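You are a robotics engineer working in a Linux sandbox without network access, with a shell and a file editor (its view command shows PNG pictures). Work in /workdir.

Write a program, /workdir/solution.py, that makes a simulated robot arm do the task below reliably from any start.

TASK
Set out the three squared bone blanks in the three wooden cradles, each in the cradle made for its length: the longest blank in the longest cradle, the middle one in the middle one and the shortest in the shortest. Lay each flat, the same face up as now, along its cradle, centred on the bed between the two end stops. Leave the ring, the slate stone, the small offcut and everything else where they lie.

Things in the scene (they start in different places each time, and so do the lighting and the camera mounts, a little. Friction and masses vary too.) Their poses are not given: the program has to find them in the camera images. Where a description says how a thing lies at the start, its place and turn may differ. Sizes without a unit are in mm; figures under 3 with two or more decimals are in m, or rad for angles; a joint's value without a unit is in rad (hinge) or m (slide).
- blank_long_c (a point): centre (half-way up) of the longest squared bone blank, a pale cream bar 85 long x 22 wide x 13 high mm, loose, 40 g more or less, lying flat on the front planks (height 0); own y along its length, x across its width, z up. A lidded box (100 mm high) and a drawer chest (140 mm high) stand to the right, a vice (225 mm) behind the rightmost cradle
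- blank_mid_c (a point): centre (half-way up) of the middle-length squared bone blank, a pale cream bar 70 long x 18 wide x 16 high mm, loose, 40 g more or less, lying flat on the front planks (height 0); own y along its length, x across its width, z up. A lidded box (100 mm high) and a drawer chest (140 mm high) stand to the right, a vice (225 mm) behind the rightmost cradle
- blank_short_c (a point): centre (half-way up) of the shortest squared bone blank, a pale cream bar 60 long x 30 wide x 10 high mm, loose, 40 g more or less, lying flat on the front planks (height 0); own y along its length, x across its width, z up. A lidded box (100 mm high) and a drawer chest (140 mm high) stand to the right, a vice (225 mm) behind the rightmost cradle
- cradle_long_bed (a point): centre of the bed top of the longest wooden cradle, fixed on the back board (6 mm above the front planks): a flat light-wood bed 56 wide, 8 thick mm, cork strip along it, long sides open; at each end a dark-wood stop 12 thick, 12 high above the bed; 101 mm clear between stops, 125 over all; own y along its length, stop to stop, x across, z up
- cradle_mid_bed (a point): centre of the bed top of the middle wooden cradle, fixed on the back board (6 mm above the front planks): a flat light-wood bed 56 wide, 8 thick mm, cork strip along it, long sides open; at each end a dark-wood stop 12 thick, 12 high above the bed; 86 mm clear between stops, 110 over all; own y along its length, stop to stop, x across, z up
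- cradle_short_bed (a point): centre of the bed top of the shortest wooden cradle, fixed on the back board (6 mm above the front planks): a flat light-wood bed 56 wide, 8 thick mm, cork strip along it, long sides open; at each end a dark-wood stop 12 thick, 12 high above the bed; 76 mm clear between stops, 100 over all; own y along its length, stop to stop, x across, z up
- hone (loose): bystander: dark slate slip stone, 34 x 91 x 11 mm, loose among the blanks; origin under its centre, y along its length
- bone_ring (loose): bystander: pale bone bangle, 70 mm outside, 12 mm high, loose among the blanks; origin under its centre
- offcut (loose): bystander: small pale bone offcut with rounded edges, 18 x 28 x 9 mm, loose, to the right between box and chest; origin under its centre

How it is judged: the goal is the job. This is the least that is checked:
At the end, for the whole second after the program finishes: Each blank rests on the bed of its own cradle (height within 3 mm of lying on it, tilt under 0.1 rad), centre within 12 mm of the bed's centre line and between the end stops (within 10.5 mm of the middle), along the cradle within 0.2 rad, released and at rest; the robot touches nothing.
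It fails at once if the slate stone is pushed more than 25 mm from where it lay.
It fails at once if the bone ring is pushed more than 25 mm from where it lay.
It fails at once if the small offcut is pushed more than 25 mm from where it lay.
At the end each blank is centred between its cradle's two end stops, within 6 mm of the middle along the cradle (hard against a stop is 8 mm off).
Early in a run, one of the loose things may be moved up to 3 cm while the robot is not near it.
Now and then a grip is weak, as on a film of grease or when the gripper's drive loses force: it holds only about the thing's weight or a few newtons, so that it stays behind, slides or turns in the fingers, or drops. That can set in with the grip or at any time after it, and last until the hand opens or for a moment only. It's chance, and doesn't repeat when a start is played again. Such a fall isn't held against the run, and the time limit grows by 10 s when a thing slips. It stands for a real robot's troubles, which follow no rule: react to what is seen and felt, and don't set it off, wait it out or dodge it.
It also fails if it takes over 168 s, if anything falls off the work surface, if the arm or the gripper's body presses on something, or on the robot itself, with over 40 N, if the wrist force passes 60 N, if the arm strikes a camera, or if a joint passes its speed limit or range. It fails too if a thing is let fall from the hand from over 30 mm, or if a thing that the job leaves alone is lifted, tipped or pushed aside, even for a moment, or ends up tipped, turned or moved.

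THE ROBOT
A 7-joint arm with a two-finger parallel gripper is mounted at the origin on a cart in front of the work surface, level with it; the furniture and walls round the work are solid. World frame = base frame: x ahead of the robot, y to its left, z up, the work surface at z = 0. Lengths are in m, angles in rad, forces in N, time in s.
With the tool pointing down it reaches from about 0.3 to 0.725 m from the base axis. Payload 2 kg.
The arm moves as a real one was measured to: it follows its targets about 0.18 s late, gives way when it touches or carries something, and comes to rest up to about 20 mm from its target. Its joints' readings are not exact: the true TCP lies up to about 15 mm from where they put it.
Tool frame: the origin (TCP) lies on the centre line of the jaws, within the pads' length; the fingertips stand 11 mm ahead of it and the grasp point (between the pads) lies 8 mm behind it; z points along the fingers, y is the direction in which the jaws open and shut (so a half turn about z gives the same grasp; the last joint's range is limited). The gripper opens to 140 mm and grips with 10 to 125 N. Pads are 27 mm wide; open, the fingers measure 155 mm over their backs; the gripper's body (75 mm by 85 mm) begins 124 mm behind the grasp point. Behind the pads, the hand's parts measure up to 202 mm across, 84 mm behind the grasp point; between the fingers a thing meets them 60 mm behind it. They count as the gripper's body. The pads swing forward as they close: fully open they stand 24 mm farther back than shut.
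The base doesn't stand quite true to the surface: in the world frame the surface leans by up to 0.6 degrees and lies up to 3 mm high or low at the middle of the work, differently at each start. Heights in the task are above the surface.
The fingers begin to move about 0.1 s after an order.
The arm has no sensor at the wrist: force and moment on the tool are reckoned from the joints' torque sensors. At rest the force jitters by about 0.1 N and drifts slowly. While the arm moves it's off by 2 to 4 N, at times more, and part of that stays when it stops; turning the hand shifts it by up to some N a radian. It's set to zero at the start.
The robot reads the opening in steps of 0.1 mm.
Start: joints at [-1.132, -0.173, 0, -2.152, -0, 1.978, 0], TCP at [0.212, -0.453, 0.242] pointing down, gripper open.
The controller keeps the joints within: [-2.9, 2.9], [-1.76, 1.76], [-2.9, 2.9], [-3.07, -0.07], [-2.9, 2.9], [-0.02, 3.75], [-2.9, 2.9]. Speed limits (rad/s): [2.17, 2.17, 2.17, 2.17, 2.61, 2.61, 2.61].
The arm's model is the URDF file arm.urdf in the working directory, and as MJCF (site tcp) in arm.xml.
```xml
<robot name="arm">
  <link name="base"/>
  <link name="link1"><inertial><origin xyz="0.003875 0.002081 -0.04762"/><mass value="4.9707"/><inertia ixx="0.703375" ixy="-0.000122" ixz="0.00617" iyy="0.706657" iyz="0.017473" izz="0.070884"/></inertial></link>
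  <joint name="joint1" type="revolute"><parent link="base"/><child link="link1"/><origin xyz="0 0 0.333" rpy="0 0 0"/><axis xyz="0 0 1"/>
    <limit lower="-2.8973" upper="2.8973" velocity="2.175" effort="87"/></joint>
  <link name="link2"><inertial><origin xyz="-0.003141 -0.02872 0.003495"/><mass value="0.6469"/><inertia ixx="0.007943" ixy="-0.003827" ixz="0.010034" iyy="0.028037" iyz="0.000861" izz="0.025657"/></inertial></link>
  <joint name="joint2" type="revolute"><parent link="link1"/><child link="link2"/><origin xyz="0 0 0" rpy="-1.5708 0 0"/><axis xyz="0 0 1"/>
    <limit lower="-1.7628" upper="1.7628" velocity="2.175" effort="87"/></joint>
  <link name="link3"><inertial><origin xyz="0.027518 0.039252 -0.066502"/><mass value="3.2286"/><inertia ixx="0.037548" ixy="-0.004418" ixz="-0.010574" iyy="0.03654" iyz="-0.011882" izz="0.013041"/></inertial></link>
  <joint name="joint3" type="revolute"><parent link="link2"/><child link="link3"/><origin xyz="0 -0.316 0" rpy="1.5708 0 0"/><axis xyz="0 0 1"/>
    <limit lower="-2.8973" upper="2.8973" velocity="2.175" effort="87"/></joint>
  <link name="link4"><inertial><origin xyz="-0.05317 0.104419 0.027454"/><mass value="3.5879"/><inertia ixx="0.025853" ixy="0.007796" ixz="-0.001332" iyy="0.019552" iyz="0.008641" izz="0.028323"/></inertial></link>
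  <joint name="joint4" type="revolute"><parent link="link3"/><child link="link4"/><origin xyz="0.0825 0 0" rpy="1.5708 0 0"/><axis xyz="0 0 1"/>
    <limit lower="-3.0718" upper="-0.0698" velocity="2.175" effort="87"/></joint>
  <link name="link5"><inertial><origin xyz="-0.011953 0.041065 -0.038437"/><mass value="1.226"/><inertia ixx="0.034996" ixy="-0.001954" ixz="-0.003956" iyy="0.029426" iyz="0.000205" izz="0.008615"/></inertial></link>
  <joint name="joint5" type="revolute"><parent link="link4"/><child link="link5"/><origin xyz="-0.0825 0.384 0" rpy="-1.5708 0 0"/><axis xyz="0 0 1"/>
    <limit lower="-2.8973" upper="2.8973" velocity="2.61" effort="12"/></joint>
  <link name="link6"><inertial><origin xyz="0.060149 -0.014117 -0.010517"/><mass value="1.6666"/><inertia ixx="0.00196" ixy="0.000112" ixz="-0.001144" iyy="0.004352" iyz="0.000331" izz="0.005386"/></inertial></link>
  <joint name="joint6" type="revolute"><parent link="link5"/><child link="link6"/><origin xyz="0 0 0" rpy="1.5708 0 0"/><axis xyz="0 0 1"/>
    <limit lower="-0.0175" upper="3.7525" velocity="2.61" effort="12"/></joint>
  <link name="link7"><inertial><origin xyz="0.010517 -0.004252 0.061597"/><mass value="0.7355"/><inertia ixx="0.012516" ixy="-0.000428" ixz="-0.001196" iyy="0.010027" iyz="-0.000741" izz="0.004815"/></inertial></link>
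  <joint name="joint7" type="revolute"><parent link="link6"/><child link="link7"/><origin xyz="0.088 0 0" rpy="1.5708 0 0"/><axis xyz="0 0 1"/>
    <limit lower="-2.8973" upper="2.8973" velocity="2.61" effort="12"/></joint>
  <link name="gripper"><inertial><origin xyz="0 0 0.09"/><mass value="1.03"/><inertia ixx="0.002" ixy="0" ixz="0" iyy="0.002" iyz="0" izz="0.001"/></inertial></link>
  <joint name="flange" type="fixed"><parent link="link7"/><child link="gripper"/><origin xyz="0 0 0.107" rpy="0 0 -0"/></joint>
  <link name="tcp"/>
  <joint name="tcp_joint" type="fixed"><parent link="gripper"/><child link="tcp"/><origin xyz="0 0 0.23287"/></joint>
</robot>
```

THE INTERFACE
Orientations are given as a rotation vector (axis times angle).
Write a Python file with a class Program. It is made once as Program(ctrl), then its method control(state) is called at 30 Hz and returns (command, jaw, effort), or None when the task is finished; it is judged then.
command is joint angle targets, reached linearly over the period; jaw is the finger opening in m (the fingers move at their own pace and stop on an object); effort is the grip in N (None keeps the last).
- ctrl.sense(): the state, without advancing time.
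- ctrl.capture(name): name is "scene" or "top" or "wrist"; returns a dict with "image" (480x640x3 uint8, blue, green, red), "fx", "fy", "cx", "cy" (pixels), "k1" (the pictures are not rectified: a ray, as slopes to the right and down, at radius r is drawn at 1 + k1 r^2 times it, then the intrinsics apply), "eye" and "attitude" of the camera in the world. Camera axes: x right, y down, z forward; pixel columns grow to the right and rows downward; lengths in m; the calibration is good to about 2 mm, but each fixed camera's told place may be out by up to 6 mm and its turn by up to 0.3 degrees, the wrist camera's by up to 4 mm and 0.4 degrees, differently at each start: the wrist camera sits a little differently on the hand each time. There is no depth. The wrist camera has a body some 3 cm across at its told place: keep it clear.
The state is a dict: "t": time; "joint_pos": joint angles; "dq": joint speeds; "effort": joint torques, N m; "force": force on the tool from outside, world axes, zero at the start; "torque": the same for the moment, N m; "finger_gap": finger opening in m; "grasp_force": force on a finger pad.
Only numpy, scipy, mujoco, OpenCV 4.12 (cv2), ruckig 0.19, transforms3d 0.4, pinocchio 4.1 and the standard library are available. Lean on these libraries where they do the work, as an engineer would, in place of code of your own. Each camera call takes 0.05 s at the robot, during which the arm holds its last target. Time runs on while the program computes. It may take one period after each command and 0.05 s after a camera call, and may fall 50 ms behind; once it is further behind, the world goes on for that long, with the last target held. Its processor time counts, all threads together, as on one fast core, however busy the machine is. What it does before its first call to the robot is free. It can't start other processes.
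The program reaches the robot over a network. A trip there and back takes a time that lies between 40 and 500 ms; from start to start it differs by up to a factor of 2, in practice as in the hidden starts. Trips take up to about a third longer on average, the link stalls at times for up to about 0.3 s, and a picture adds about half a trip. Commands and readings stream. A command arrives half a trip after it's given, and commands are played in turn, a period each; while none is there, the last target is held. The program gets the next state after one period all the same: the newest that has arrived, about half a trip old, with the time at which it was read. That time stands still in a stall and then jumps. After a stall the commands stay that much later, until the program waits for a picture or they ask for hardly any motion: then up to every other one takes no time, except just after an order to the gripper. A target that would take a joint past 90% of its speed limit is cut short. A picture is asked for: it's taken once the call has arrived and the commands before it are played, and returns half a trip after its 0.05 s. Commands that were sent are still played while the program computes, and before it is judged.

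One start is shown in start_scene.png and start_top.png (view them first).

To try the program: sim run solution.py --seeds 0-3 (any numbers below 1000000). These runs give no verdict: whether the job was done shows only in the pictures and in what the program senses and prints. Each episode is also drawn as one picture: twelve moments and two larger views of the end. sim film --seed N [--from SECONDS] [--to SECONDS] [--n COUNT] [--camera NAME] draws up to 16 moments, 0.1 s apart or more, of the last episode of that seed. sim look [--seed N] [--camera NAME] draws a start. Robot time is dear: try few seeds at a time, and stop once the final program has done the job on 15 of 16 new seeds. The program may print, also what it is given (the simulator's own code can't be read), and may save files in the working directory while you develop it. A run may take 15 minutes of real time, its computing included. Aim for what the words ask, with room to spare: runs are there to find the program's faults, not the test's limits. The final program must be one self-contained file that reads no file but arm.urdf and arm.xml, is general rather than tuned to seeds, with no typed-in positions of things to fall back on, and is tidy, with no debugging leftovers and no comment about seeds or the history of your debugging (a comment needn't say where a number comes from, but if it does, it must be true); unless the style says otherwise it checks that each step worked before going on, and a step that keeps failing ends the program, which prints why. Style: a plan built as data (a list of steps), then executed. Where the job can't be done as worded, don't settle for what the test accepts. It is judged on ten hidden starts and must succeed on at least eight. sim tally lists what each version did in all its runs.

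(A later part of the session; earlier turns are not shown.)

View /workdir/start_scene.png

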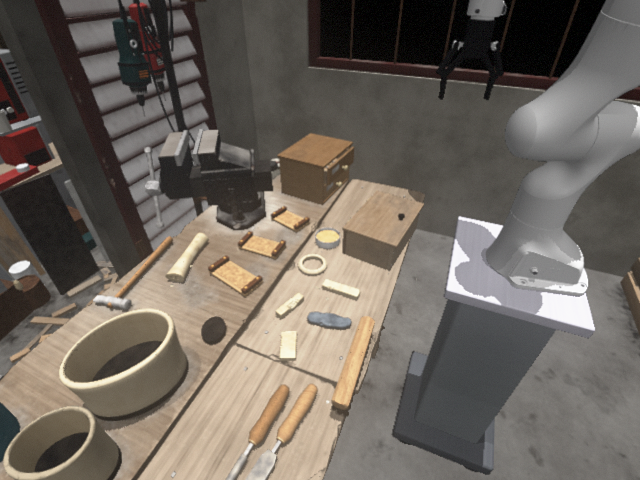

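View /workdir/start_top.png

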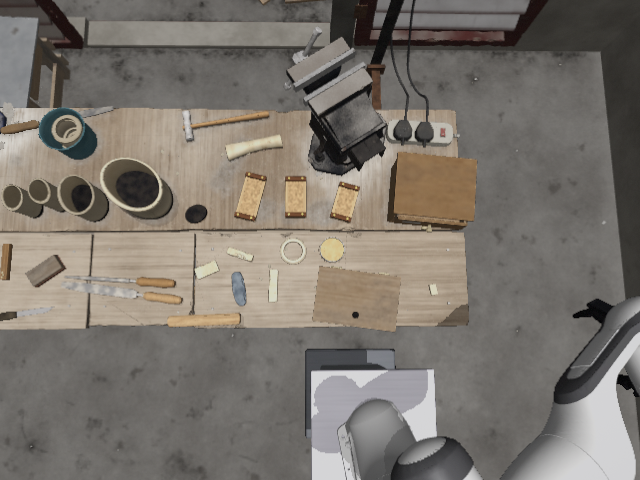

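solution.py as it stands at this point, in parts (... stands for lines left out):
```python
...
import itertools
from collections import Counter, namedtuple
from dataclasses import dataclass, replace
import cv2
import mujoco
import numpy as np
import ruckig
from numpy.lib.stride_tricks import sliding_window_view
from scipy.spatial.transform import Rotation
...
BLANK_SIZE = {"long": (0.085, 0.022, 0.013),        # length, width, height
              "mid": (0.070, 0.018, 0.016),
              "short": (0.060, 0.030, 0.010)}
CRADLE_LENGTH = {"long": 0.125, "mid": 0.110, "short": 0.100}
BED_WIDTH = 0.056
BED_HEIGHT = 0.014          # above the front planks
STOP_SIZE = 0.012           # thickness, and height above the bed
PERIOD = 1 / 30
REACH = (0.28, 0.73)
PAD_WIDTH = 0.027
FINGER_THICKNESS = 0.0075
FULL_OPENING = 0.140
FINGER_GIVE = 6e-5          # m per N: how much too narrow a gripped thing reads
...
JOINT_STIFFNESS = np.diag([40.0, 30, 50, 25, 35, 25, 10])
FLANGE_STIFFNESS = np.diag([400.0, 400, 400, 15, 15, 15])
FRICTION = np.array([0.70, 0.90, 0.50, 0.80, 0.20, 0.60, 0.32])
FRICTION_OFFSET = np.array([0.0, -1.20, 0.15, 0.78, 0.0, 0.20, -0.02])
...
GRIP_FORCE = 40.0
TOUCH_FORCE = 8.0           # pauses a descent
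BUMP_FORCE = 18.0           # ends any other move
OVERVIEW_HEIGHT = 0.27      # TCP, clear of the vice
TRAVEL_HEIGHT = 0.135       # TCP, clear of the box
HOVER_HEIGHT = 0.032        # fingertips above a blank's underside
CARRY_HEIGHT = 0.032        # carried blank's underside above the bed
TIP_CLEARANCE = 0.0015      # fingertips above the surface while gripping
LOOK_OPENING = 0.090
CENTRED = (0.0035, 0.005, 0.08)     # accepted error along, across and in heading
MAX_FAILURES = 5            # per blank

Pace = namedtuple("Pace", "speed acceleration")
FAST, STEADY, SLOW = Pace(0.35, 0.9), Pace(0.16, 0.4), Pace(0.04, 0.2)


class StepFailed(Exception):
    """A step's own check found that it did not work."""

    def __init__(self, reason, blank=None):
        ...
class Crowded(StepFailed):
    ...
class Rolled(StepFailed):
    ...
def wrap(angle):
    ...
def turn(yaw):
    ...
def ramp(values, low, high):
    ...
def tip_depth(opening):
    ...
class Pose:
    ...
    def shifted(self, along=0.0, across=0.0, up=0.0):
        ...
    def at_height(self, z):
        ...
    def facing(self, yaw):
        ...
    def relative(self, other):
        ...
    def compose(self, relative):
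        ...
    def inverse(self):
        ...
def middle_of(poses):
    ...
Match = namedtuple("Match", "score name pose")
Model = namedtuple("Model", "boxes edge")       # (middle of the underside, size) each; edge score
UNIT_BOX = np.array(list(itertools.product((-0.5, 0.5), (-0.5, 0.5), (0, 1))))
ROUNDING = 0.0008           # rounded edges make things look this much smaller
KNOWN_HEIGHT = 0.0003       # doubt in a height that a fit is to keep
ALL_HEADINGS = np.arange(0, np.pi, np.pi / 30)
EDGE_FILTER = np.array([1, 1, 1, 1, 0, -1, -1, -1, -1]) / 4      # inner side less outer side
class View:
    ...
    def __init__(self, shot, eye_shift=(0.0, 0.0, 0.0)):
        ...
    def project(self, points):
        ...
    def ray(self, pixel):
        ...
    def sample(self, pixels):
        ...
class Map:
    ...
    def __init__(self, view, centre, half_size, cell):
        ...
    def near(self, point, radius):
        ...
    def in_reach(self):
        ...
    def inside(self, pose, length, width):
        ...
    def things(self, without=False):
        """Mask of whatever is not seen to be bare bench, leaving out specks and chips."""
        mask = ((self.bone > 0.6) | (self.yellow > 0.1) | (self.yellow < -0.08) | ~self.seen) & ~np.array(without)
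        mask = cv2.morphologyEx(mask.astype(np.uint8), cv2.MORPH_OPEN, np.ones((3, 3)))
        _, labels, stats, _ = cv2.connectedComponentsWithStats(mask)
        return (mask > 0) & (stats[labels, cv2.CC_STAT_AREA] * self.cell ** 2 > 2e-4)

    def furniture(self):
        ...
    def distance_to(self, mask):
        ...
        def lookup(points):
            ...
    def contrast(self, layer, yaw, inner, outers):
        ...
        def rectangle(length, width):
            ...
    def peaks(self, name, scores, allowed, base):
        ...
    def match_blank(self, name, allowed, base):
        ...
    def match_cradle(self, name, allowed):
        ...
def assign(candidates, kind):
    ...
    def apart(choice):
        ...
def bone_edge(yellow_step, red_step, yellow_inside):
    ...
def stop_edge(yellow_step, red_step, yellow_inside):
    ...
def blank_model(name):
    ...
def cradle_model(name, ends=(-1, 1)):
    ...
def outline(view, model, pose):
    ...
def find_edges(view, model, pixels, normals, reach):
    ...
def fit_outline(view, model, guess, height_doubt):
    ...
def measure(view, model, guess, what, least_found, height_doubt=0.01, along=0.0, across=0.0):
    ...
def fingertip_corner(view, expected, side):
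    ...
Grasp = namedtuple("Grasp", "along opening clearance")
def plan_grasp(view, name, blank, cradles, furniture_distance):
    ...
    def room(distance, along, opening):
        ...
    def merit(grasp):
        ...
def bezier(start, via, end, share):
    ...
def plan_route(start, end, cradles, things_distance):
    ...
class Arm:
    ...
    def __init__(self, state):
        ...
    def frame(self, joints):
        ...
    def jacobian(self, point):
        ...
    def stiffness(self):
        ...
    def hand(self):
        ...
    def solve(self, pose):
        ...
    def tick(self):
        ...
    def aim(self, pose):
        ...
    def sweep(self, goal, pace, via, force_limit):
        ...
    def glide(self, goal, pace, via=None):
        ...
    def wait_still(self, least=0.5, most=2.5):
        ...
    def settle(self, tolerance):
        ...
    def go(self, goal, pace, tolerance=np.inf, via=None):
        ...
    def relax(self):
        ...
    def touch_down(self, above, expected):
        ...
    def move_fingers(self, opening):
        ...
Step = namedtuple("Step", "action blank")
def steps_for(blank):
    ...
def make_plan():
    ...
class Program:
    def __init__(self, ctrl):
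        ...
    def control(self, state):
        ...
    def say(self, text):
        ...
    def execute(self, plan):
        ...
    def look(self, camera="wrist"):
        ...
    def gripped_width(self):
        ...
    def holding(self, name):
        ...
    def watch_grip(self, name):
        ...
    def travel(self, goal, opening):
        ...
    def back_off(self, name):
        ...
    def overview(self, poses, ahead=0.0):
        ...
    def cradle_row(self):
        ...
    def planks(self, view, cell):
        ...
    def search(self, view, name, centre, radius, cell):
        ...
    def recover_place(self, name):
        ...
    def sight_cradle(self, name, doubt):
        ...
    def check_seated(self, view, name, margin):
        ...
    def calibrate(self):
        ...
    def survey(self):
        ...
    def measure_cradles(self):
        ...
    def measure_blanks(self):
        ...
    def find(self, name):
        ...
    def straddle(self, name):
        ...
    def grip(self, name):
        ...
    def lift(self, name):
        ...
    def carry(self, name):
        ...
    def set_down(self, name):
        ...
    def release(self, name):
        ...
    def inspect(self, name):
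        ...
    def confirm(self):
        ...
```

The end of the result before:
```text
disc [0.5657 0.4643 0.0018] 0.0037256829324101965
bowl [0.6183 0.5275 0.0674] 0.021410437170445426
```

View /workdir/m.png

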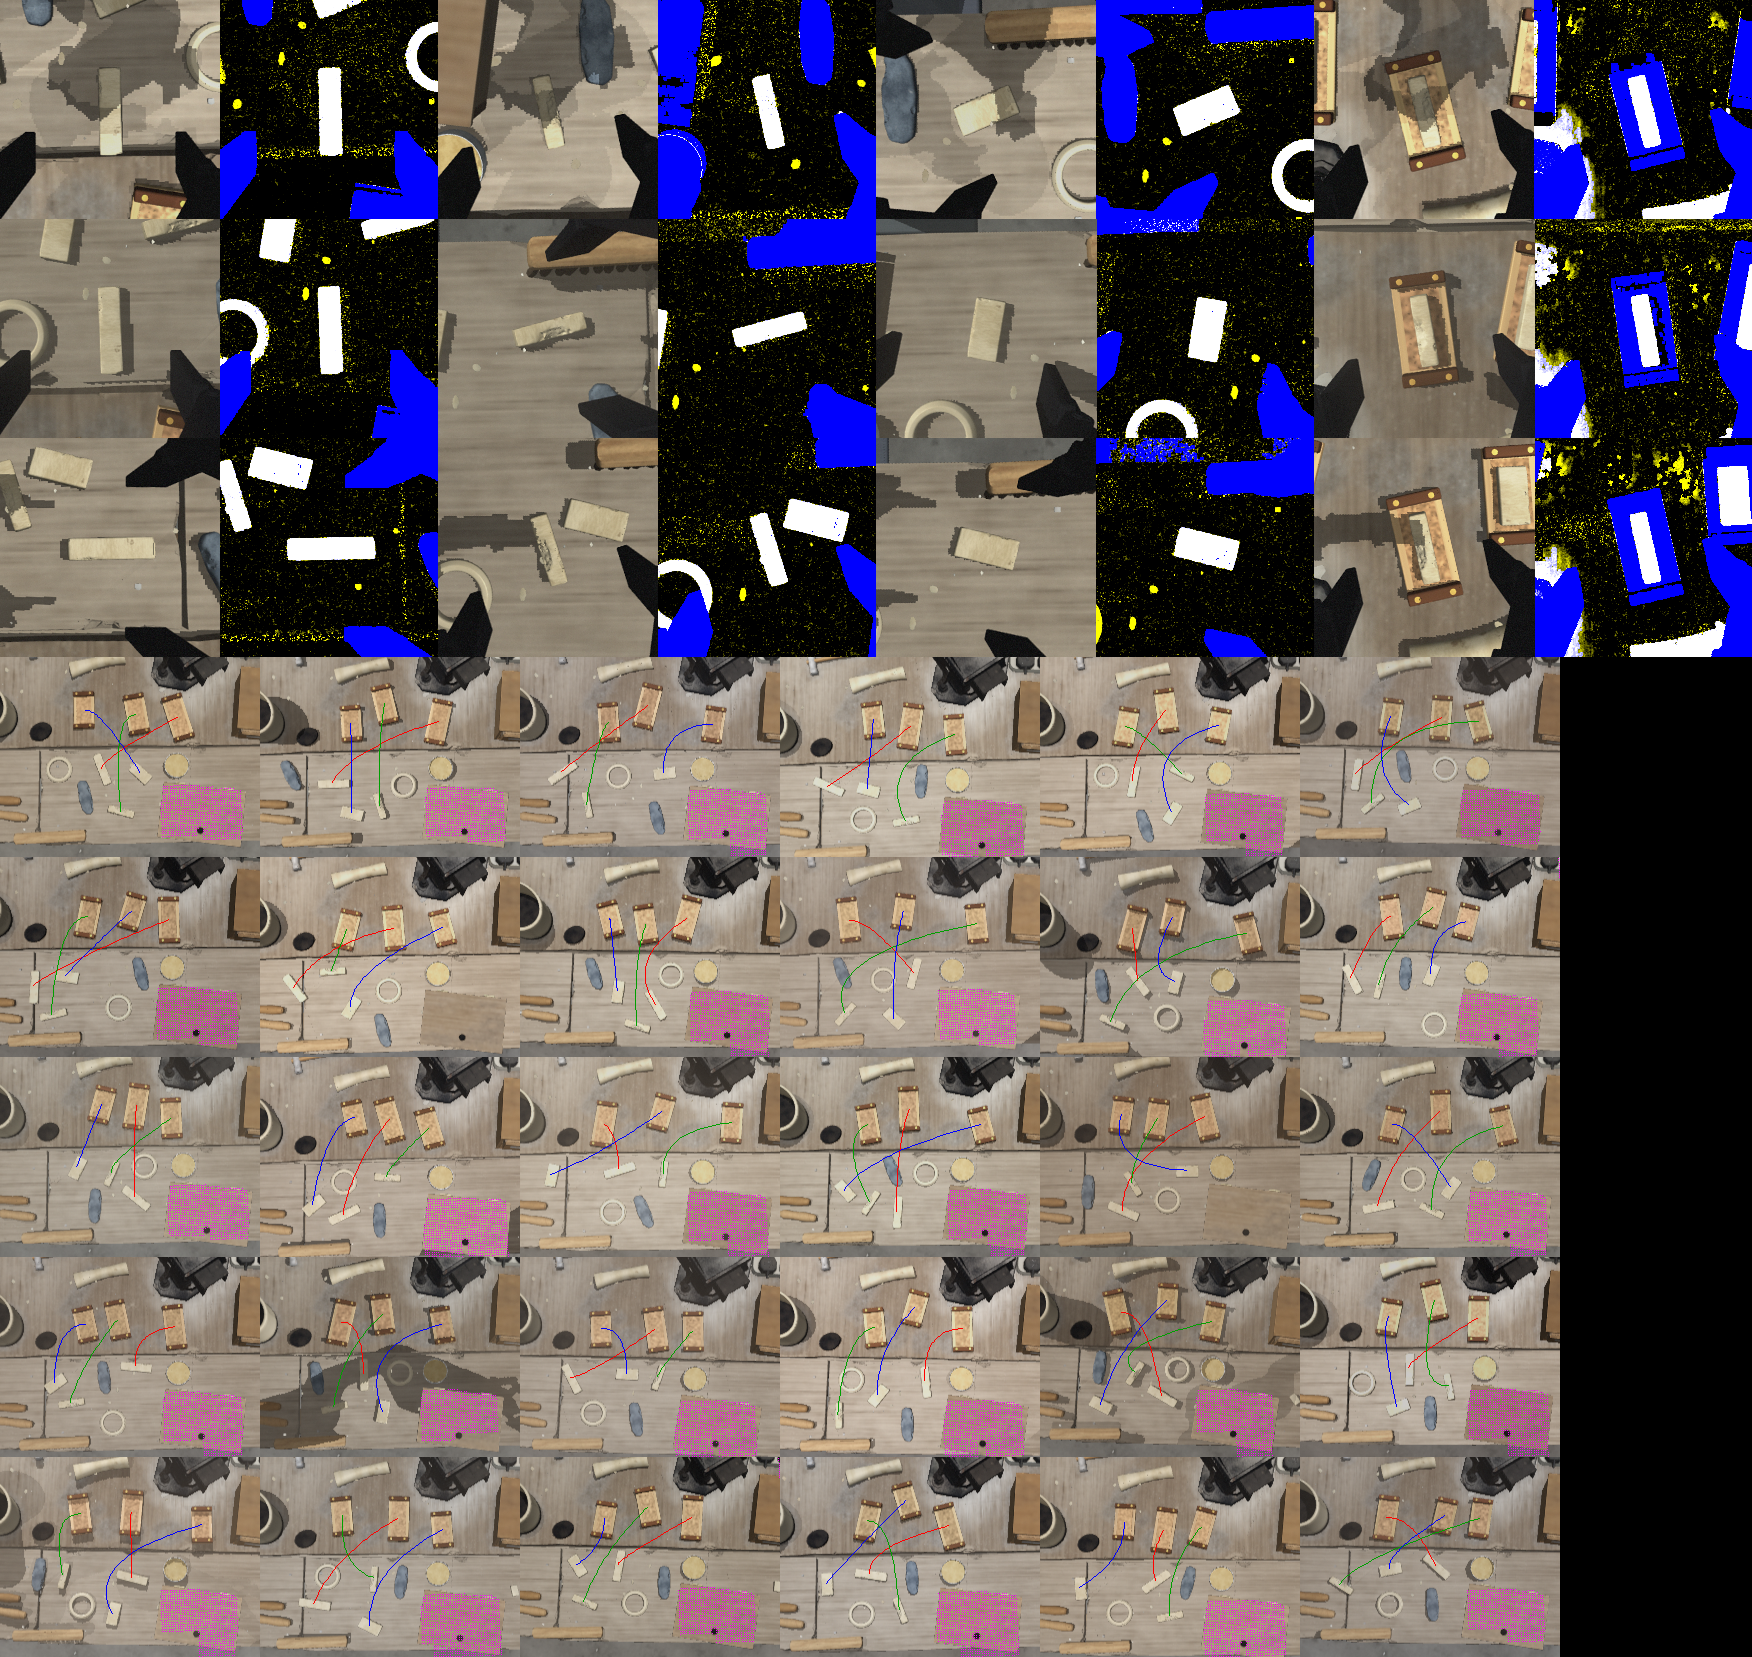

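```bash
cd /workdir; sed -n '395,$p' solution.py; awk 'length>112{print FILENAME":"FNR": "length}' solution.py
```

```text
    around = Map(view, blank.shifted(up=height / 2).pos, 0.12, 0.001)
    harmless = around.inside(blank, length + 0.008, width + 0.008)
    stops, beds = np.zeros_like(harmless), np.zeros_like(harmless)
    for size, cradle in cradles.items():
        whole = CRADLE_LENGTH[size]
        outside = around.inside(cradle, whole, BED_WIDTH)
        harmless |= around.inside(cradle, whole + 0.02, BED_WIDTH + 0.02)
        stops |= outside & ~around.inside(cradle, whole - 2 * STOP_SIZE, BED_WIDTH)
        if abs(cradle.relative(blank).pos[1]) > BED_WIDTH / 2:
            beds |= outside
    obstacle_distance = around.distance_to(around.things(harmless) | stops)
    bed_distance = around.distance_to(beds)
    footprint = np.array(list(itertools.product(np.linspace(-0.5, 0.5, 15), (0, 0.5, 1), [0])))
    footprint = footprint * [PAD_WIDTH, FINGER_THICKNESS, 0]

    def room(distance, along, opening):
        finger = footprint + [along, opening / 2, 0]
        return distance(blank.pos + np.vstack([finger, finger * [1, -1, 1]]) @ turn(blank.yaw).T).min()

    def merit(grasp):
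        # At the height of the box's lid the linkage stands about 25 mm outside the fingers.
        lesser = (min(room(furniture_distance, grasp.along, grasp.opening + 0.05), 0.01)
                  + min(room(bed_distance, grasp.along, grasp.opening), 0.004))
        return grasp.clearance + 0.3 * lesser - 0.12 * abs(grasp.along)

    most = CRADLE_LENGTH[name] / 2 - STOP_SIZE - PAD_WIDTH / 2 - 0.004      # clear of the stops
    options = [Grasp(along, width + 2 * gap, min(gap, room(obstacle_distance, along, width + 2 * gap)))
               for along in np.linspace(-most, most, 21) for gap in np.linspace(0.002, 0.008, 13)]
    return max(options, key=merit)


def bezier(start, via, end, share):
    return (1 - share) ** 2 * start + 2 * share * (1 - share) * via + share ** 2 * end


def plan_route(start, end, cradles, things_distance):
    """Control point of a short curve that runs over bare bench where it can.

    The box stands to the right of the blanks, so the curve turns right only near the cradles.
    """
    earliest = start[0] if end[1] > start[1] else end[0] - 0.11
    rightmost = min(start[1], max(cradle.pos[1] for cradle in cradles.values()))
    vias = np.array([[x, y, (start[2] + end[2]) / 2]
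                     for x in np.linspace(min(earliest, end[0]), end[0], 12)
                     for y in np.linspace(rightmost, max(rightmost, end[1]) + 0.08, 12)])
    paths = bezier(start, vias[:, None], end, np.linspace(0, 1, 30)[:, None])
    steps = np.linalg.norm(np.diff(paths, axis=1), axis=-1)
    toll = 1 + 6 * ramp(-things_distance(paths[:, 1:]), -0.035, -0.01)
    return vias[np.argmin((steps * toll).sum(1))]


# -------------------------------------------------------------------- motion

class Arm:
    """Moves the downward-pointing hand. Motions are generators of commands, one per period."""

    def __init__(self, state):
        self.model = mujoco.MjModel.from_xml_path("arm.xml")
        self.data = mujoco.MjData(self.model)
        self.state = state
        self.joints = np.array(state["joint_pos"])
        self.target = self.hand()
        self.opening = FULL_OPENING
        self.lean = np.zeros(7)         # -1..1: which way each joint is pushed against its friction
        self.trim = np.zeros(7)         # torque added for what the friction model misses
        self.watch = None               # check made every period

    def frame(self, joints):
        self.data.qpos[:] = joints
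        mujoco.mj_kinematics(self.model, self.data)
        return self.data.site_xpos[0].copy(), self.data.site_xmat[0].reshape(3, 3).copy()

    def jacobian(self, point):
        """Of a point on the hand, at the joint angles last given to frame()."""
        jacobian = np.zeros((6, 7))
        mujoco.mj_comPos(self.model, self.data)
        mujoco.mj_jac(self.model, self.data, jacobian[:3], jacobian[3:], point, self.model.site_bodyid[0])
        return jacobian

    def stiffness(self):
        self.frame(self.joints)
        jacobian = self.jacobian(self.data.body("gripper").xpos)
        return JOINT_STIFFNESS + jacobian.T @ FLANGE_STIFFNESS @ jacobian

    def hand(self):
        """The TCP by the joints' readings."""
        pos, axes = self.frame(self.state["joint_pos"])
        return Pose(pos, np.arctan2(axes[1, 0], axes[0, 0]))

    def solve(self, pose):
        """Joint angles for a pose. The redundant third joint is left where it is."""
        joints, free = self.joints.copy(), [0, 1, 3, 4, 5, 6]
        wanted = turn(pose.yaw) @ np.diag([1.0, -1.0, -1.0])
        for _ in range(10):
            pos, axes = self.frame(joints)
            error = np.append(pose.pos - pos, Rotation.from_matrix(wanted @ axes.T).as_rotvec())
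            if np.abs(error).max() < 1e-5:
                low, high = self.model.jnt_range.T
                if np.all((joints > low + 0.05) & (joints < high - 0.05)):
                    return joints
                break
            joints[free] += np.linalg.solve(self.jacobian(pos)[:, free], error)
        raise StepFailed("the hand cannot reach there")

    def tick(self):
        torque = FRICTION_OFFSET + FRICTION * self.lean + self.trim
        yield self.joints + np.linalg.solve(self.stiffness(), torque), self.opening, GRIP_FORCE
        if self.watch:
            self.watch()

    def aim(self, pose):
        joints = self.solve(pose)
        lean = np.clip(self.lean + np.clip((joints - self.joints) / 0.0004, -0.7, 0.7), -1, 1)
        self.trim *= 1 - np.abs(lean - self.lean)
        self.joints, self.lean, self.target = joints, lean, pose

    def sweep(self, goal, pace, via, force_limit):
        """Aim along a line, or a curve pulled towards via. False if cut short by a force on the hand."""
        start, rest_force = self.target, np.array(self.state["force"])
        via = (start.pos + goal.pos) / 2 if via is None else via
        length = max(2 * np.linalg.norm(via - start.pos), 2 * np.linalg.norm(goal.pos - via),
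                     0.18 * abs(goal.yaw - start.yaw), 1e-4)
        request, profile = ruckig.InputParameter(1), ruckig.Trajectory(1)
        request.target_position = [length]
        request.max_velocity, request.max_acceleration = [pace.speed], [pace.acceleration]
        request.max_jerk = [6 * pace.acceleration]
        ruckig.Ruckig(1).calculate(request, profile)
        for time in np.arange(PERIOD, profile.duration + PERIOD, PERIOD):
            share = profile.at_time(min(time, profile.duration))[0][0] / length
            self.aim(Pose(bezier(start.pos, via, goal.pos, share),
                          start.yaw + share * (goal.yaw - start.yaw)))
            yield from self.tick()
            if np.linalg.norm(self.state["force"] - rest_force) > force_limit:
                return False
        return True

    def glide(self, goal, pace, via=None):
        if not (yield from self.sweep(goal, pace, via, BUMP_FORCE)):
            self.relax()
            raise StepFailed("the hand ran into something")

    def wait_still(self, least=0.5, most=2.5):
        """Wait until the readings, which arrive late, show the arm and fingers at rest."""
        begin = self.state["t"]
        since, mark = begin, None
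        while self.state["t"] < begin + most:
            yield from self.tick()
            now = np.append(self.state["joint_pos"], self.state["finger_gap"])
            if mark is None or np.abs(now - mark).max() > 0.0005:
                since, mark = self.state["t"], now
            elif self.state["t"] > max(begin + least, since + 0.16):
                return

    def settle(self, tolerance):
        """Come to rest, pushing joints that friction holds short until the hand is within tolerance."""
        yield from self.wait_still()
        for _ in range(4):
            miss = self.target.relative(self.hand())
            if max(np.abs(miss.pos).max(), 0.1 * abs(miss.yaw)) < tolerance:
                return
            error = self.joints - self.state["joint_pos"]
            way = np.where(np.abs(error) > 0.0006, np.sign(error), 0.0)
            pushing = way * self.lean > 0.9
            self.trim = np.where(pushing, self.trim + 0.8 * self.stiffness() @ error, 0.0)
            self.trim = np.clip(self.trim, -FRICTION, FRICTION)
            self.lean = way
            yield from self.wait_still(0.6)

    def go(self, goal, pace, tolerance=np.inf, via=None):
        yield from self.glide(goal, pace, via)
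        yield from self.settle(tolerance)

    def relax(self):
        """Stop pushing, and stay where the hand is."""
        self.joints = np.array(self.state["joint_pos"])
        self.target = self.hand()
        self.lean, self.trim = np.zeros(7), np.zeros(7)

    def touch_down(self, above, expected):
        """Lower the hand until something holds it up; gives the TCP's height there."""
        floor = expected - 0.007
        while floor > expected - 0.025:
            if (yield from self.sweep(above.at_height(floor), SLOW, None, TOUCH_FORCE)):
                floor -= 0.006
            yield from self.wait_still()
            height = self.hand().pos[2]
            if height - self.target.pos[2] > 0.003:
                return height
        raise StepFailed("the hand met no surface")

    def move_fingers(self, opening):
        self.opening = opening
        begin = self.state
        while abs(self.state["finger_gap"] - begin["finger_gap"]) < 0.001 and self.state["t"] < begin["t"] + 1.5:
            yield from self.tick()
        yield from self.wait_still(0.35)


# ------------------------------------------------------------------ the plan

Step = namedtuple("Step", "action blank")


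def steps_for(blank):
    return [Step(action, blank) for action in
            ("find", "straddle", "grip", "lift", "carry", "set_down", "release", "inspect")]


def make_plan():
    plan = [Step(action, None) for action in ("calibrate", "survey", "measure_cradles", "measure_blanks")]
    for blank in BLANK_SIZE:
        plan += steps_for(blank)
    return plan + [Step("confirm", None)]


class Program:
    def __init__(self, ctrl):
        self.ctrl = ctrl
        self.arm = Arm(ctrl.sense())
        self.home = self.arm.target
        self.eye_shift = np.zeros(3)        # wrist camera's true place less the told one, camera axes
        self.blanks, self.cradles = {}, {}  # latest poses
        self.strayed = set()                # blanks whose place is in doubt
        self.furniture_distance = self.things_distance = None
        self.grasp = None
        self.held = None                    # pose of the gripped blank in the hand's frame
        self.commands = self.execute(make_plan())

    def control(self, state):
        self.arm.state = state
        return next(self.commands, None)

    def say(self, text):
        print(f"{self.arm.state['t']:6.1f} s  {text}")

    def execute(self, plan):
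        """Run the steps in turn. After a failure, back off and take that blank's steps from the top."""
        failures, rolled = Counter(), []
        while plan:
            step = plan[0]
            try:
                yield from getattr(self, step.action)(*filter(None, [step.blank]))
                plan = plan[1:]
            except StepFailed as failure:
                blank = failure.blank or step.blank
                failures[blank] += 1
                self.say(f"{step.action} {blank or ''} failed: {failure}")
                try:
                    yield from self.back_off(blank)
                except StepFailed as trouble:
                    self.say(f"stopping: cannot back off, {trouble}")
                    return
                if failures[blank] >= MAX_FAILURES:
                    self.say(f"stopping after {MAX_FAILURES} failures, the last: {failure}")
                    return
                if blank:
                    rest = [other for other in plan if other.blank != blank]
                    if isinstance(failure, Rolled):
                        rolled.append(blank)
                        plan = [other for other in rest if other.blank]
                    elif isinstance(failure, Crowded):      # taking the others first may make room
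                        plan = sorted(rest + steps_for(blank), key=lambda other: other.blank is None)
                    else:
                        plan = steps_for(blank) + rest
        if rolled:
            self.say(f"not done: cannot turn the right face up again on: {', '.join(rolled)}")
        else:
            self.say("done: each blank lies centred in its cradle")

    # ---- helpers

    def look(self, camera="wrist"):
        shot = self.ctrl.capture(camera)
        self.arm.state = self.ctrl.sense()
        return View(shot, self.eye_shift) if camera == "wrist" else View(shot)

    def gripped_width(self):
        return self.arm.state["finger_gap"] + FINGER_GIVE * self.arm.state["grasp_force"]

    def holding(self, name):
        return abs(self.gripped_width() - BLANK_SIZE[name][1]) < 0.004

    def watch_grip(self, name):
        self.blanks[name] = self.arm.hand().compose(self.held).at_height(self.blanks[name].pos[2])
        if not self.holding(name):
            raise StepFailed("it slipped out of the fingers")

    def travel(self, goal, opening):
        """Go to a pose above the box's height, rising first."""
        arm = self.arm
        if arm.target.pos[2] < TRAVEL_HEIGHT - 0.01:
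            yield from arm.glide(arm.target.at_height(TRAVEL_HEIGHT), FAST)
        arm.opening = opening
        yield from arm.go(goal, FAST)

    def back_off(self, name):
        """Lift an empty hand clear. A blank still held is laid in its cradle as well as is known."""
        arm = self.arm
        arm.watch = None
        yield from arm.wait_still()
        if self.held is not None:
            if self.holding(name):
                goal = self.cradles[name].compose(self.held.inverse())
                yield from self.lift(name)
                yield from self.carry(name)
                yield from arm.touch_down(goal, goal.pos[2])
                yield from self.release(name)
                self.blanks[name] = self.cradles[name]
            self.held = None
            self.strayed.add(name)
        yield from arm.glide(arm.target.at_height(max(arm.target.pos[2], TRAVEL_HEIGHT)), STEADY)

    def overview(self, poses, ahead=0.0):
        """A wrist picture from high above a group of things."""
        above = Pose(middle_of(poses), 0.0).shifted(ahead).at_height(OVERVIEW_HEIGHT)
        yield from self.travel(above, FULL_OPENING)
        return self.look()

    def cradle_row(self):
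        return min(pose.pos[0] for pose in self.cradles.values())

    def planks(self, view, cell):
        """A map of the bench within reach in front of the cradles."""
        near, far = REACH[0] - 0.02, self.cradle_row() - 0.05
        centre = np.array([(near + far) / 2, middle_of(self.cradles)[1], 0.008])
        return Map(view, centre, np.array([(far - near) / 2, 0.42]), cell)

    def search(self, view, name, centre, radius, cell):
        """Rough pose of a blank within radius of a point, passing over the other blanks."""
        around = Map(view, centre + [0, 0, 0.008], radius + 0.06, cell)
        match = around.match_blank(name, around.near(centre, radius), centre[2])
        others = [pose for other, pose in self.blanks.items() if other != name]
        match = [m for m in match
                 if all(np.linalg.norm(m.pose.pos[:2] - pose.pos[:2]) > 0.012 for pose in others)]
        return match[0].pose if match and match[0].score > 0.5 else None

    def recover_place(self, name):
        """Look for a strayed blank from high above where it was, then with the top camera."""
        last = self.blanks[name].at_height(self.cradles[name].pos[2] - BED_HEIGHT)
        yield from self.travel(Pose(last.pos, 0.0).at_height(OVERVIEW_HEIGHT), FULL_OPENING)
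        found = self.search(self.look(), name, last.pos, 0.13, 0.002)
        if found is None:
            yield from self.travel(self.home, FULL_OPENING)
            found = self.search(self.look("top"), name, last.pos, 0.3, 0.0025)
            if found is None:
                raise StepFailed("it is nowhere to be seen")
            yield from self.travel(Pose(found.pos, 0.0).at_height(OVERVIEW_HEIGHT), FULL_OPENING)
        self.blanks[name] = found
        self.strayed.discard(name)

    def sight_cradle(self, name, doubt):
        """Measure the held blank and the near stop; gives the hand pose that centres the blank."""
        view, hand = self.look(), self.arm.hand()
        blank = measure(view, blank_model(name), hand.compose(self.held), "the held blank", 0.3,
                        KNOWN_HEIGHT, along=0.012)
        self.held = self.held.shifted(hand.compose(self.held).relative(blank).pos[0])
        self.cradles[name] = measure(view, cradle_model(name, [-1]), self.cradles[name], "the stop", 0.5,
                                     KNOWN_HEIGHT, along=doubt, across=doubt)
        return self.cradles[name].compose(self.held.inverse())

    def check_seated(self, view, name, margin):
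        """Fail unless the blank lies centred in its cradle, to margin times the accepted error."""
        cradle = measure(view, cradle_model(name), self.cradles[name], "the cradle", 0.5,
                         along=0.007, across=0.007)
        self.strayed.add(name)
        blank = measure(view, blank_model(name), cradle, "the blank on its bed", 0.7, KNOWN_HEIGHT,
                        along=0.006, across=0.006)
        self.strayed.discard(name)
        self.blanks[name] = blank
        off = cradle.relative(blank)
        report = (f"{off.pos[0] * 1e3:+.1f} mm along, {off.pos[1] * 1e3:+.1f} mm across, "
                  f"{off.yaw:+.3f} rad from centred")
        if np.any(np.abs([*off.pos[:2], off.yaw]) > margin * np.array(CENTRED)):
            raise StepFailed(f"it lies {report}")
        self.say(f"{name} blank lies {report}")

    # ---- steps

    def calibrate(self):
        """Find the wrist camera's true place on the hand from where it sees the open fingertips."""
        yield from self.arm.tick()
        view = View(self.ctrl.capture("wrist"))
        pos, axes = self.arm.frame(self.arm.state["joint_pos"])
        gap = self.arm.state["finger_gap"]
        rows, sums = [], []
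        for side in (1, -1):
            corner = pos + axes @ [-PAD_WIDTH / 2, side * gap / 2, tip_depth(gap)]
            ray = view.ray(fingertip_corner(view, view.project(corner), side))
            rows.append(np.eye(3) - np.outer(ray, ray))
            sums.append(rows[-1] @ (corner - view.eye))
        shift = np.linalg.lstsq(np.vstack(rows), np.hstack(sums))[0]
        if np.abs(shift).max() > 0.009:
            raise StepFailed("the fingertips are not where the wrist camera should see them")
        self.eye_shift = view.axes.T @ shift

    def survey(self):
        """Find cradles, blanks and obstacles roughly with the top camera."""
        yield from self.arm.tick()
        view = self.look("top")
        bench = Map(view, np.array([np.mean(REACH), 0.0, 0.018]), np.array([0.29, 0.62]), 0.003)
        cradles = assign([bench.match_cradle(name, bench.in_reach()) for name in BLANK_SIZE], "cradle")
        self.cradles = {name: pose.facing(0.0) for name, pose in cradles.items()}
        planks = self.planks(view, 0.0025)
        self.blanks = assign([planks.match_blank(name, planks.in_reach(), 0.0) for name in BLANK_SIZE], "blank")
        self.furniture_distance = planks.distance_to(planks.furniture())
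        self.things_distance = bench.distance_to(bench.things())

    def measure_cradles(self):
        """Tell the cradles apart and place them with the wrist camera's finer view."""
        view = yield from self.overview(self.cradles)
        board = Map(view, middle_of(self.cradles) + [0, 0, 0.006], np.array([0.15, 0.26]), 0.002)
        allowed = np.any([board.near(pose.pos, 0.04) for pose in self.cradles.values()], axis=0)
        rough = assign([board.match_cradle(name, allowed) for name in BLANK_SIZE], "cradle")
        self.cradles = {name: measure(view, cradle_model(name), pose.facing(0.0), f"the {name} cradle", 0.35)
                        for name, pose in rough.items()}

    def measure_blanks(self):
        """Tell the blanks apart with the wrist camera, looking past the fingers."""
        view = yield from self.overview(self.blanks, 0.05)
        planks = Map(view, middle_of(self.blanks) + [0, 0, 0.008], np.array([0.15, 0.27]), 0.002)
        allowed = planks.points[..., 0] < self.cradle_row() - 0.06
        self.blanks = assign([planks.match_blank(name, allowed, 0.0) for name in BLANK_SIZE], "blank")

    def find(self, name):
        """Look at the blank from above, and choose the grasp."""
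        if name in self.strayed:
            yield from self.recover_place(name)
        rough = self.blanks[name]
        heading = np.arctan2(rough.pos[1], rough.pos[0]) / 2
        yield from self.travel(rough.facing(heading).at_height(TRAVEL_HEIGHT), LOOK_OPENING)
        view = self.look()
        self.strayed.add(name)
        rough = self.search(view, name, rough.pos, 0.06, 0.0015)
        if rough is None:
            raise StepFailed("it is not where it was")
        blank = measure(view, blank_model(name), rough, "the blank", 0.5, along=0.003)
        self.strayed.discard(name)
        self.blanks[name] = blank = blank.facing(self.arm.target.yaw)
        self.grasp = plan_grasp(view, name, blank, self.cradles, self.furniture_distance)
        if self.grasp.clearance < 0.001:
            raise Crowded("there is no room for the fingers")

    def straddle(self, name):
        """Line the fingers up on the blank and lower them to the surface on either side."""
        arm = self.arm
        arm.opening = self.grasp.opening
        depth = tip_depth(arm.opening)
        tolerance = np.clip(self.grasp.clearance / 3, 0.0006, 0.002)
        hover = self.blanks[name].shifted(self.grasp.along, up=HOVER_HEIGHT + depth)
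        yield from arm.glide(hover.at_height(arm.target.pos[2]), FAST)
        yield from arm.go(hover, STEADY)
        blank = measure(self.look(), blank_model(name), self.blanks[name], "the blank", 0.4, 0.002,
                        along=0.004, across=0.004)
        self.blanks[name] = blank
        above = blank.shifted(self.grasp.along, up=BLANK_SIZE[name][2] + 0.008 + depth)
        yield from arm.go(above, SLOW, tolerance)
        surface = (yield from arm.touch_down(above, blank.pos[2] + depth)) - depth
        if surface > blank.pos[2] + 0.75 * BLANK_SIZE[name][2]:
            raise StepFailed("a finger came down on top of something")
        self.blanks[name] = blank.at_height(surface)

    def grip(self, name):
        arm, blank, width = self.arm, self.blanks[name], BLANK_SIZE[name][1]
        yield from arm.go(arm.target.at_height(blank.pos[2] + tip_depth(width) + TIP_CLEARANCE), SLOW, 0.0015)
        yield from arm.move_fingers(0.0)
        gap, force = self.gripped_width(), arm.state["grasp_force"]
        if abs(gap - width) > 0.0014 or force < 0.3 * GRIP_FORCE:
            yield from arm.move_fingers(self.grasp.opening)
            if abs(gap - BLANK_SIZE[name][2]) < 0.0008:
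                raise Rolled("it has rolled on to its side")
            raise StepFailed(f"the fingers closed to {gap * 1e3:.1f} mm with {force:.0f} N")
        self.held = Pose(arm.hand().relative(blank).pos * [1, 0, 1], 0.0)
        arm.watch = lambda: self.watch_grip(name)

    def lift(self, name):
        height = self.cradles[name].pos[2] + CARRY_HEIGHT - self.held.pos[2]
        yield from self.arm.glide(self.arm.target.at_height(height), Pace(0.07, 0.25))
        yield from self.arm.wait_still(0.3)

    def carry(self, name):
        arm = self.arm
        goal = self.cradles[name].shifted(up=CARRY_HEIGHT).compose(self.held.inverse())
        via = plan_route(arm.target.pos, goal.pos, self.cradles, self.things_distance)
        yield from arm.go(goal, STEADY, via=via)

    def set_down(self, name):
        """Lower the blank on to the bed, and see that it is centred while still holding it."""
        arm = self.arm
        goal = aim = self.sight_cradle(name, 0.010)
        lift = STOP_SIZE + 0.006
        for tries_left in (1, 0):
            yield from arm.go(aim.shifted(up=lift), SLOW, 0.002)
            height = yield from arm.touch_down(aim, goal.pos[2])
            if height < goal.pos[2] + 0.008:
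                self.cradles[name] = self.cradles[name].at_height(height + self.held.pos[2])
            goal = self.sight_cradle(name, 0.004)
            miss = arm.hand().relative(goal)
            if np.all(np.abs([*miss.pos[:2], miss.yaw]) < np.multiply(CENTRED, 0.6 if tries_left else 1.0)):
                return
            aim = aim.compose(miss).at_height(goal.pos[2])
            lift = max(height - goal.pos[2], 0.0) + 0.006
            yield from arm.glide(arm.target.at_height(goal.pos[2] + lift), SLOW)
        raise StepFailed("it will not come down centred")

    def release(self, name):
        arm = self.arm
        arm.watch, self.held = None, None
        arm.relax()
        yield from arm.wait_still(0.2)
        yield from arm.move_fingers(BLANK_SIZE[name][1] + 0.016)
        if self.holding(name):
            raise StepFailed("the fingers did not open")
        yield from arm.glide(arm.target.shifted(up=0.04), STEADY)

    def inspect(self, name):
        yield from self.travel(self.arm.target.at_height(TRAVEL_HEIGHT), LOOK_OPENING)
        self.check_seated(self.look(), name, 1.0)

    def confirm(self):
        """See that no blank has been disturbed since it was laid."""
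        view = yield from self.overview(self.cradles)
        for name in BLANK_SIZE:
            try:
                self.check_seated(view, name, 1.3)
            except StepFailed as failure:
                raise StepFailed(str(failure), name) from failure
solution.py:208: 114
solution.py:588: 113
```

```bash
cd /workdir; python - <<'E'
import pickle,numpy as np,glob
lim=np.array([2.17]*4+[2.61]*3)
for f in glob.glob('data/r_*.pkl'):
    log=pickle.load(open(f,'rb'))[2];d=np.array([np.abs(l[0]['dq'])/lim for l in log]);i,j=np.unravel_index(d.argmax(),d.shape);print(f,log[i][0]['t'],j+1,d.max(0).round(2))
exec(open('dev/ed.py').read())
rep('''        length = max(2 * np.linalg.norm(via - start.pos), 2 * np.linalg.norm(goal.pos - via),
                     0.18 * abs(goal.yaw - start.yaw), 1e-4)
''','''        length = 2 * max(np.linalg.norm(via - start.pos), np.linalg.norm(goal.pos - via), 1e-4)
        length = np.hypot(length, 0.22 * (goal.yaw - start.yaw))       # a turn takes time too
''')
rep('''                    yield from self.back_off(blank)
''','''                    laid = yield from self.back_off(blank)
''')
rep('''                    else:
                        plan = steps_for(blank) + rest
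''','''                    else:
                        plan = ([Step("inspect", blank)] if laid else steps_for(blank)) + rest
''')
between("    def back_off","    def overview",'''    def back_off(self, name):
        """Lift the hand clear. True if it still held the blank, and laid it in its cradle first."""
        arm = self.arm
        arm.watch = None
        yield from arm.wait_still()
        laying = self.held is not None and self.holding(name)
        if laying:
            goal = self.cradles[name].compose(self.held.inverse())
            yield from self.lift(name)
            yield from self.carry(name)
            yield from arm.touch_down(goal, goal.pos[2])
            yield from self.release(name)
            self.blanks[name] = self.cradles[name]
        elif self.held is not None:
            self.held = None
            self.strayed.add(name)
        yield from arm.glide(arm.target.at_height(max(arm.target.pos[2], TRAVEL_HEIGHT)), STEADY)
        return laying

''')
rep('''        begin = self.state
        while abs(self.state["finger_gap"] - begin["finger_gap"]) < 0.001 and self.state["t"] < begin["t"] + 1.5:
''','''        gap, deadline = self.state["finger_gap"], self.state["t"] + 1.5
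        while abs(self.state["finger_gap"] - gap) < 0.001 and self.state["t"] < deadline:
''')
rep('''        mask = ((self.bone > 0.6) | (self.yellow > 0.1) | (self.yellow < -0.08) | ~self.seen) & ~np.array(without)
        mask = cv2.morphologyEx(mask.astype(np.uint8), ''','''        mask = (self.bone > 0.6) | (self.yellow > 0.1) | (self.yellow < -0.08) | ~self.seen
        mask = cv2.morphologyEx(np.uint8(mask & ~np.array(without)), ''')
rep("FAST, STEADY, SLOW = Pace(0.35, 0.9), Pace(0.16, 0.4), Pace(0.04, 0.2)","FAST, STEADY, LIFTING, SLOW = Pace(0.35, 0.9), Pace(0.16, 0.4), Pace(0.07, 0.25), Pace(0.04, 0.2)")
rep("at_height(height), Pace(0.07, 0.25))","at_height(height), LIFTING)")
rep('''        """Run the steps in turn. After a failure, back off and take that blank's steps from the top."""''','''        """Run the steps in turn. After a failure, back off and plan that blank's steps anew."""''')
rep('''        heading = np.arctan2(rough.pos[1], rough.pos[0]) / 2
''','''        heading = np.arctan2(rough.pos[1], rough.pos[0]) / 2       # keeps the last joint mid-range
''')
save()
E
sim run solution.py --seeds 100-103
```

```text
data/r_172621.pkl 67.3083 7 [0.39 0.42 0.01 0.53 0.03 0.17 0.75]
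data/r_174263.pkl 64.4083 7 [0.39 0.35 0.01 0.48 0.02 0.2  0.8 ]
data/r_174255.pkl 97.025 7 [0.38 0.37 0.01 0.49 0.04 0.26 0.74]
data/r_179508.pkl 36.3667 7 [0.38 0.41 0.01 0.52 0.01 0.26 0.64]
data/r_175414.pkl 10.4667 7 [0.38 0.35 0.01 0.5  0.02 0.21 0.7 ]
data/r_177563.pkl 100.6083 4 [0.39 0.44 0.01 0.62 0.01 0.27 0.58]
seed 100: ran (99.27 s, 3.73 s of it while the program computed)
  peaks (forces smoothed over 0.04 s; joint_speed as a share of its limit): {'wrist_N': 10.44, 'joint_speed': 0.59}
  printed:
      38.1 s  long blank lies +0.9 mm along, -0.6 mm across, -0.010 rad from centred
      64.5 s  mid blank lies +0.8 mm along, -0.2 mm across, +0.001 rad from centred
      94.9 s  short blank lies +0.8 mm along, -1.2 mm across, -0.007 rad from centred
      97.5 s  long blank lies +0.8 mm along, -0.7 mm across, -0.011 rad from centred
      97.5 s  mid blank lies +0.6 mm along, -0.3 mm across, -0.003 rad from centred
      97.5 s  short blank lies +0.6 mm along, -1.4 mm across, -0.006 rad from centred
      97.5 s  done: each blank lies centred in its cradle
seed 101: ran (106.42 s, 3.78 s of it while the program computed)
  peaks (forces smoothed over 0.04 s; joint_speed as a share of its limit): {'wrist_N': 11.78, 'joint_speed': 0.55}
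  printed:
      39.8 s  long blank lies +1.0 mm along, -0.4 mm across, +0.001 rad from centred
      71.7 s  mid blank lies +1.0 mm along, -0.3 mm across, +0.006 rad from centred
     101.4 s  short blank lies +1.4 mm along, -0.5 mm across, +0.006 rad from centred
     104.6 s  long blank lies +1.0 mm along, -0.4 mm across, +0.003 rad from centred
     104.6 s  mid blank lies +1.1 mm along, -0.3 mm across, -0.000 rad from centred
     104.6 s  short blank lies +1.1 mm along, -0.6 mm across, +0.005 rad from centred
     104.6 s  done: each blank lies centred in its cradle
seed 102: ran (92.0 s, 3.75 s of it while the program computed)
  peaks (forces smoothed over 0.04 s; joint_speed as a share of its limit): {'wrist_N': 10.62, 'joint_speed': 0.64}
  printed:
      33.7 s  long blank lies +0.7 mm along, -0.8 mm across, -0.002 rad from centred
      60.6 s  mid blank lies +1.0 mm along, -0.6 mm across, -0.001 rad from centred
      87.3 s  short blank lies +0.3 mm along, -1.0 mm across, -0.003 rad from centred
      90.3 s  long blank lies +0.6 mm along, -0.8 mm across, +0.005 rad from centred
      90.3 s  mid blank lies +0.6 mm along, -0.7 mm across, +0.003 rad from centred
      90.3 s  short blank lies +0.4 mm along, -0.7 mm across, -0.010 rad from centred
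      90.3 s  done: each blank lies centred in its cradle
seed 103: ran (160.82 s, 4.78 s of it while the program computed)
  peaks (forces smoothed over 0.04 s; joint_speed as a share of its limit): {'wrist_N': 11.97, 'joint_speed': 0.58}
  printed:
      37.9 s  long blank lies +0.8 mm along, -0.4 mm across, -0.002 rad from centred
      67.3 s  set_down mid failed: it will not come down centred
      77.4 s  inspect mid failed: it lies -5.8 mm along, +0.4 mm across, -0.001 rad from centred
     102.3 s  mid blank lies +0.1 mm along, +0.5 mm across, +0.009 rad from centred
     115.9 s  grip short failed: the fingers closed to 30.0 mm with 7 N
     129.3 s  grip short failed: the fingers closed to 30.0 mm with 5 N
     156.4 s  short blank lies +0.2 mm along, +0.1 mm across, +0.001 rad from centred
     159.1 s  long blank lies +0.5 mm along, -1.2 mm across, +0.002 rad from centred
     159.1 s  mid blank lies +0.2 mm along, -0.4 mm across, -0.003 rad from centred
     159.1 s  short blank lies -0.0 mm along, -0.1 mm across, -0.001 rad from centred
     159.1 s  done: each blank lies centred in its cradle
seed 100 drawn, picture: /workdir/pics/film_14_100.png
seed 101 drawn, picture: /workdir/pics/film_14_101.png
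seed 102 drawn, picture: /workdir/pics/film_14_102.png
seed 103 drawn, picture: /workdir/pics/film_14_103.png
4 run
```

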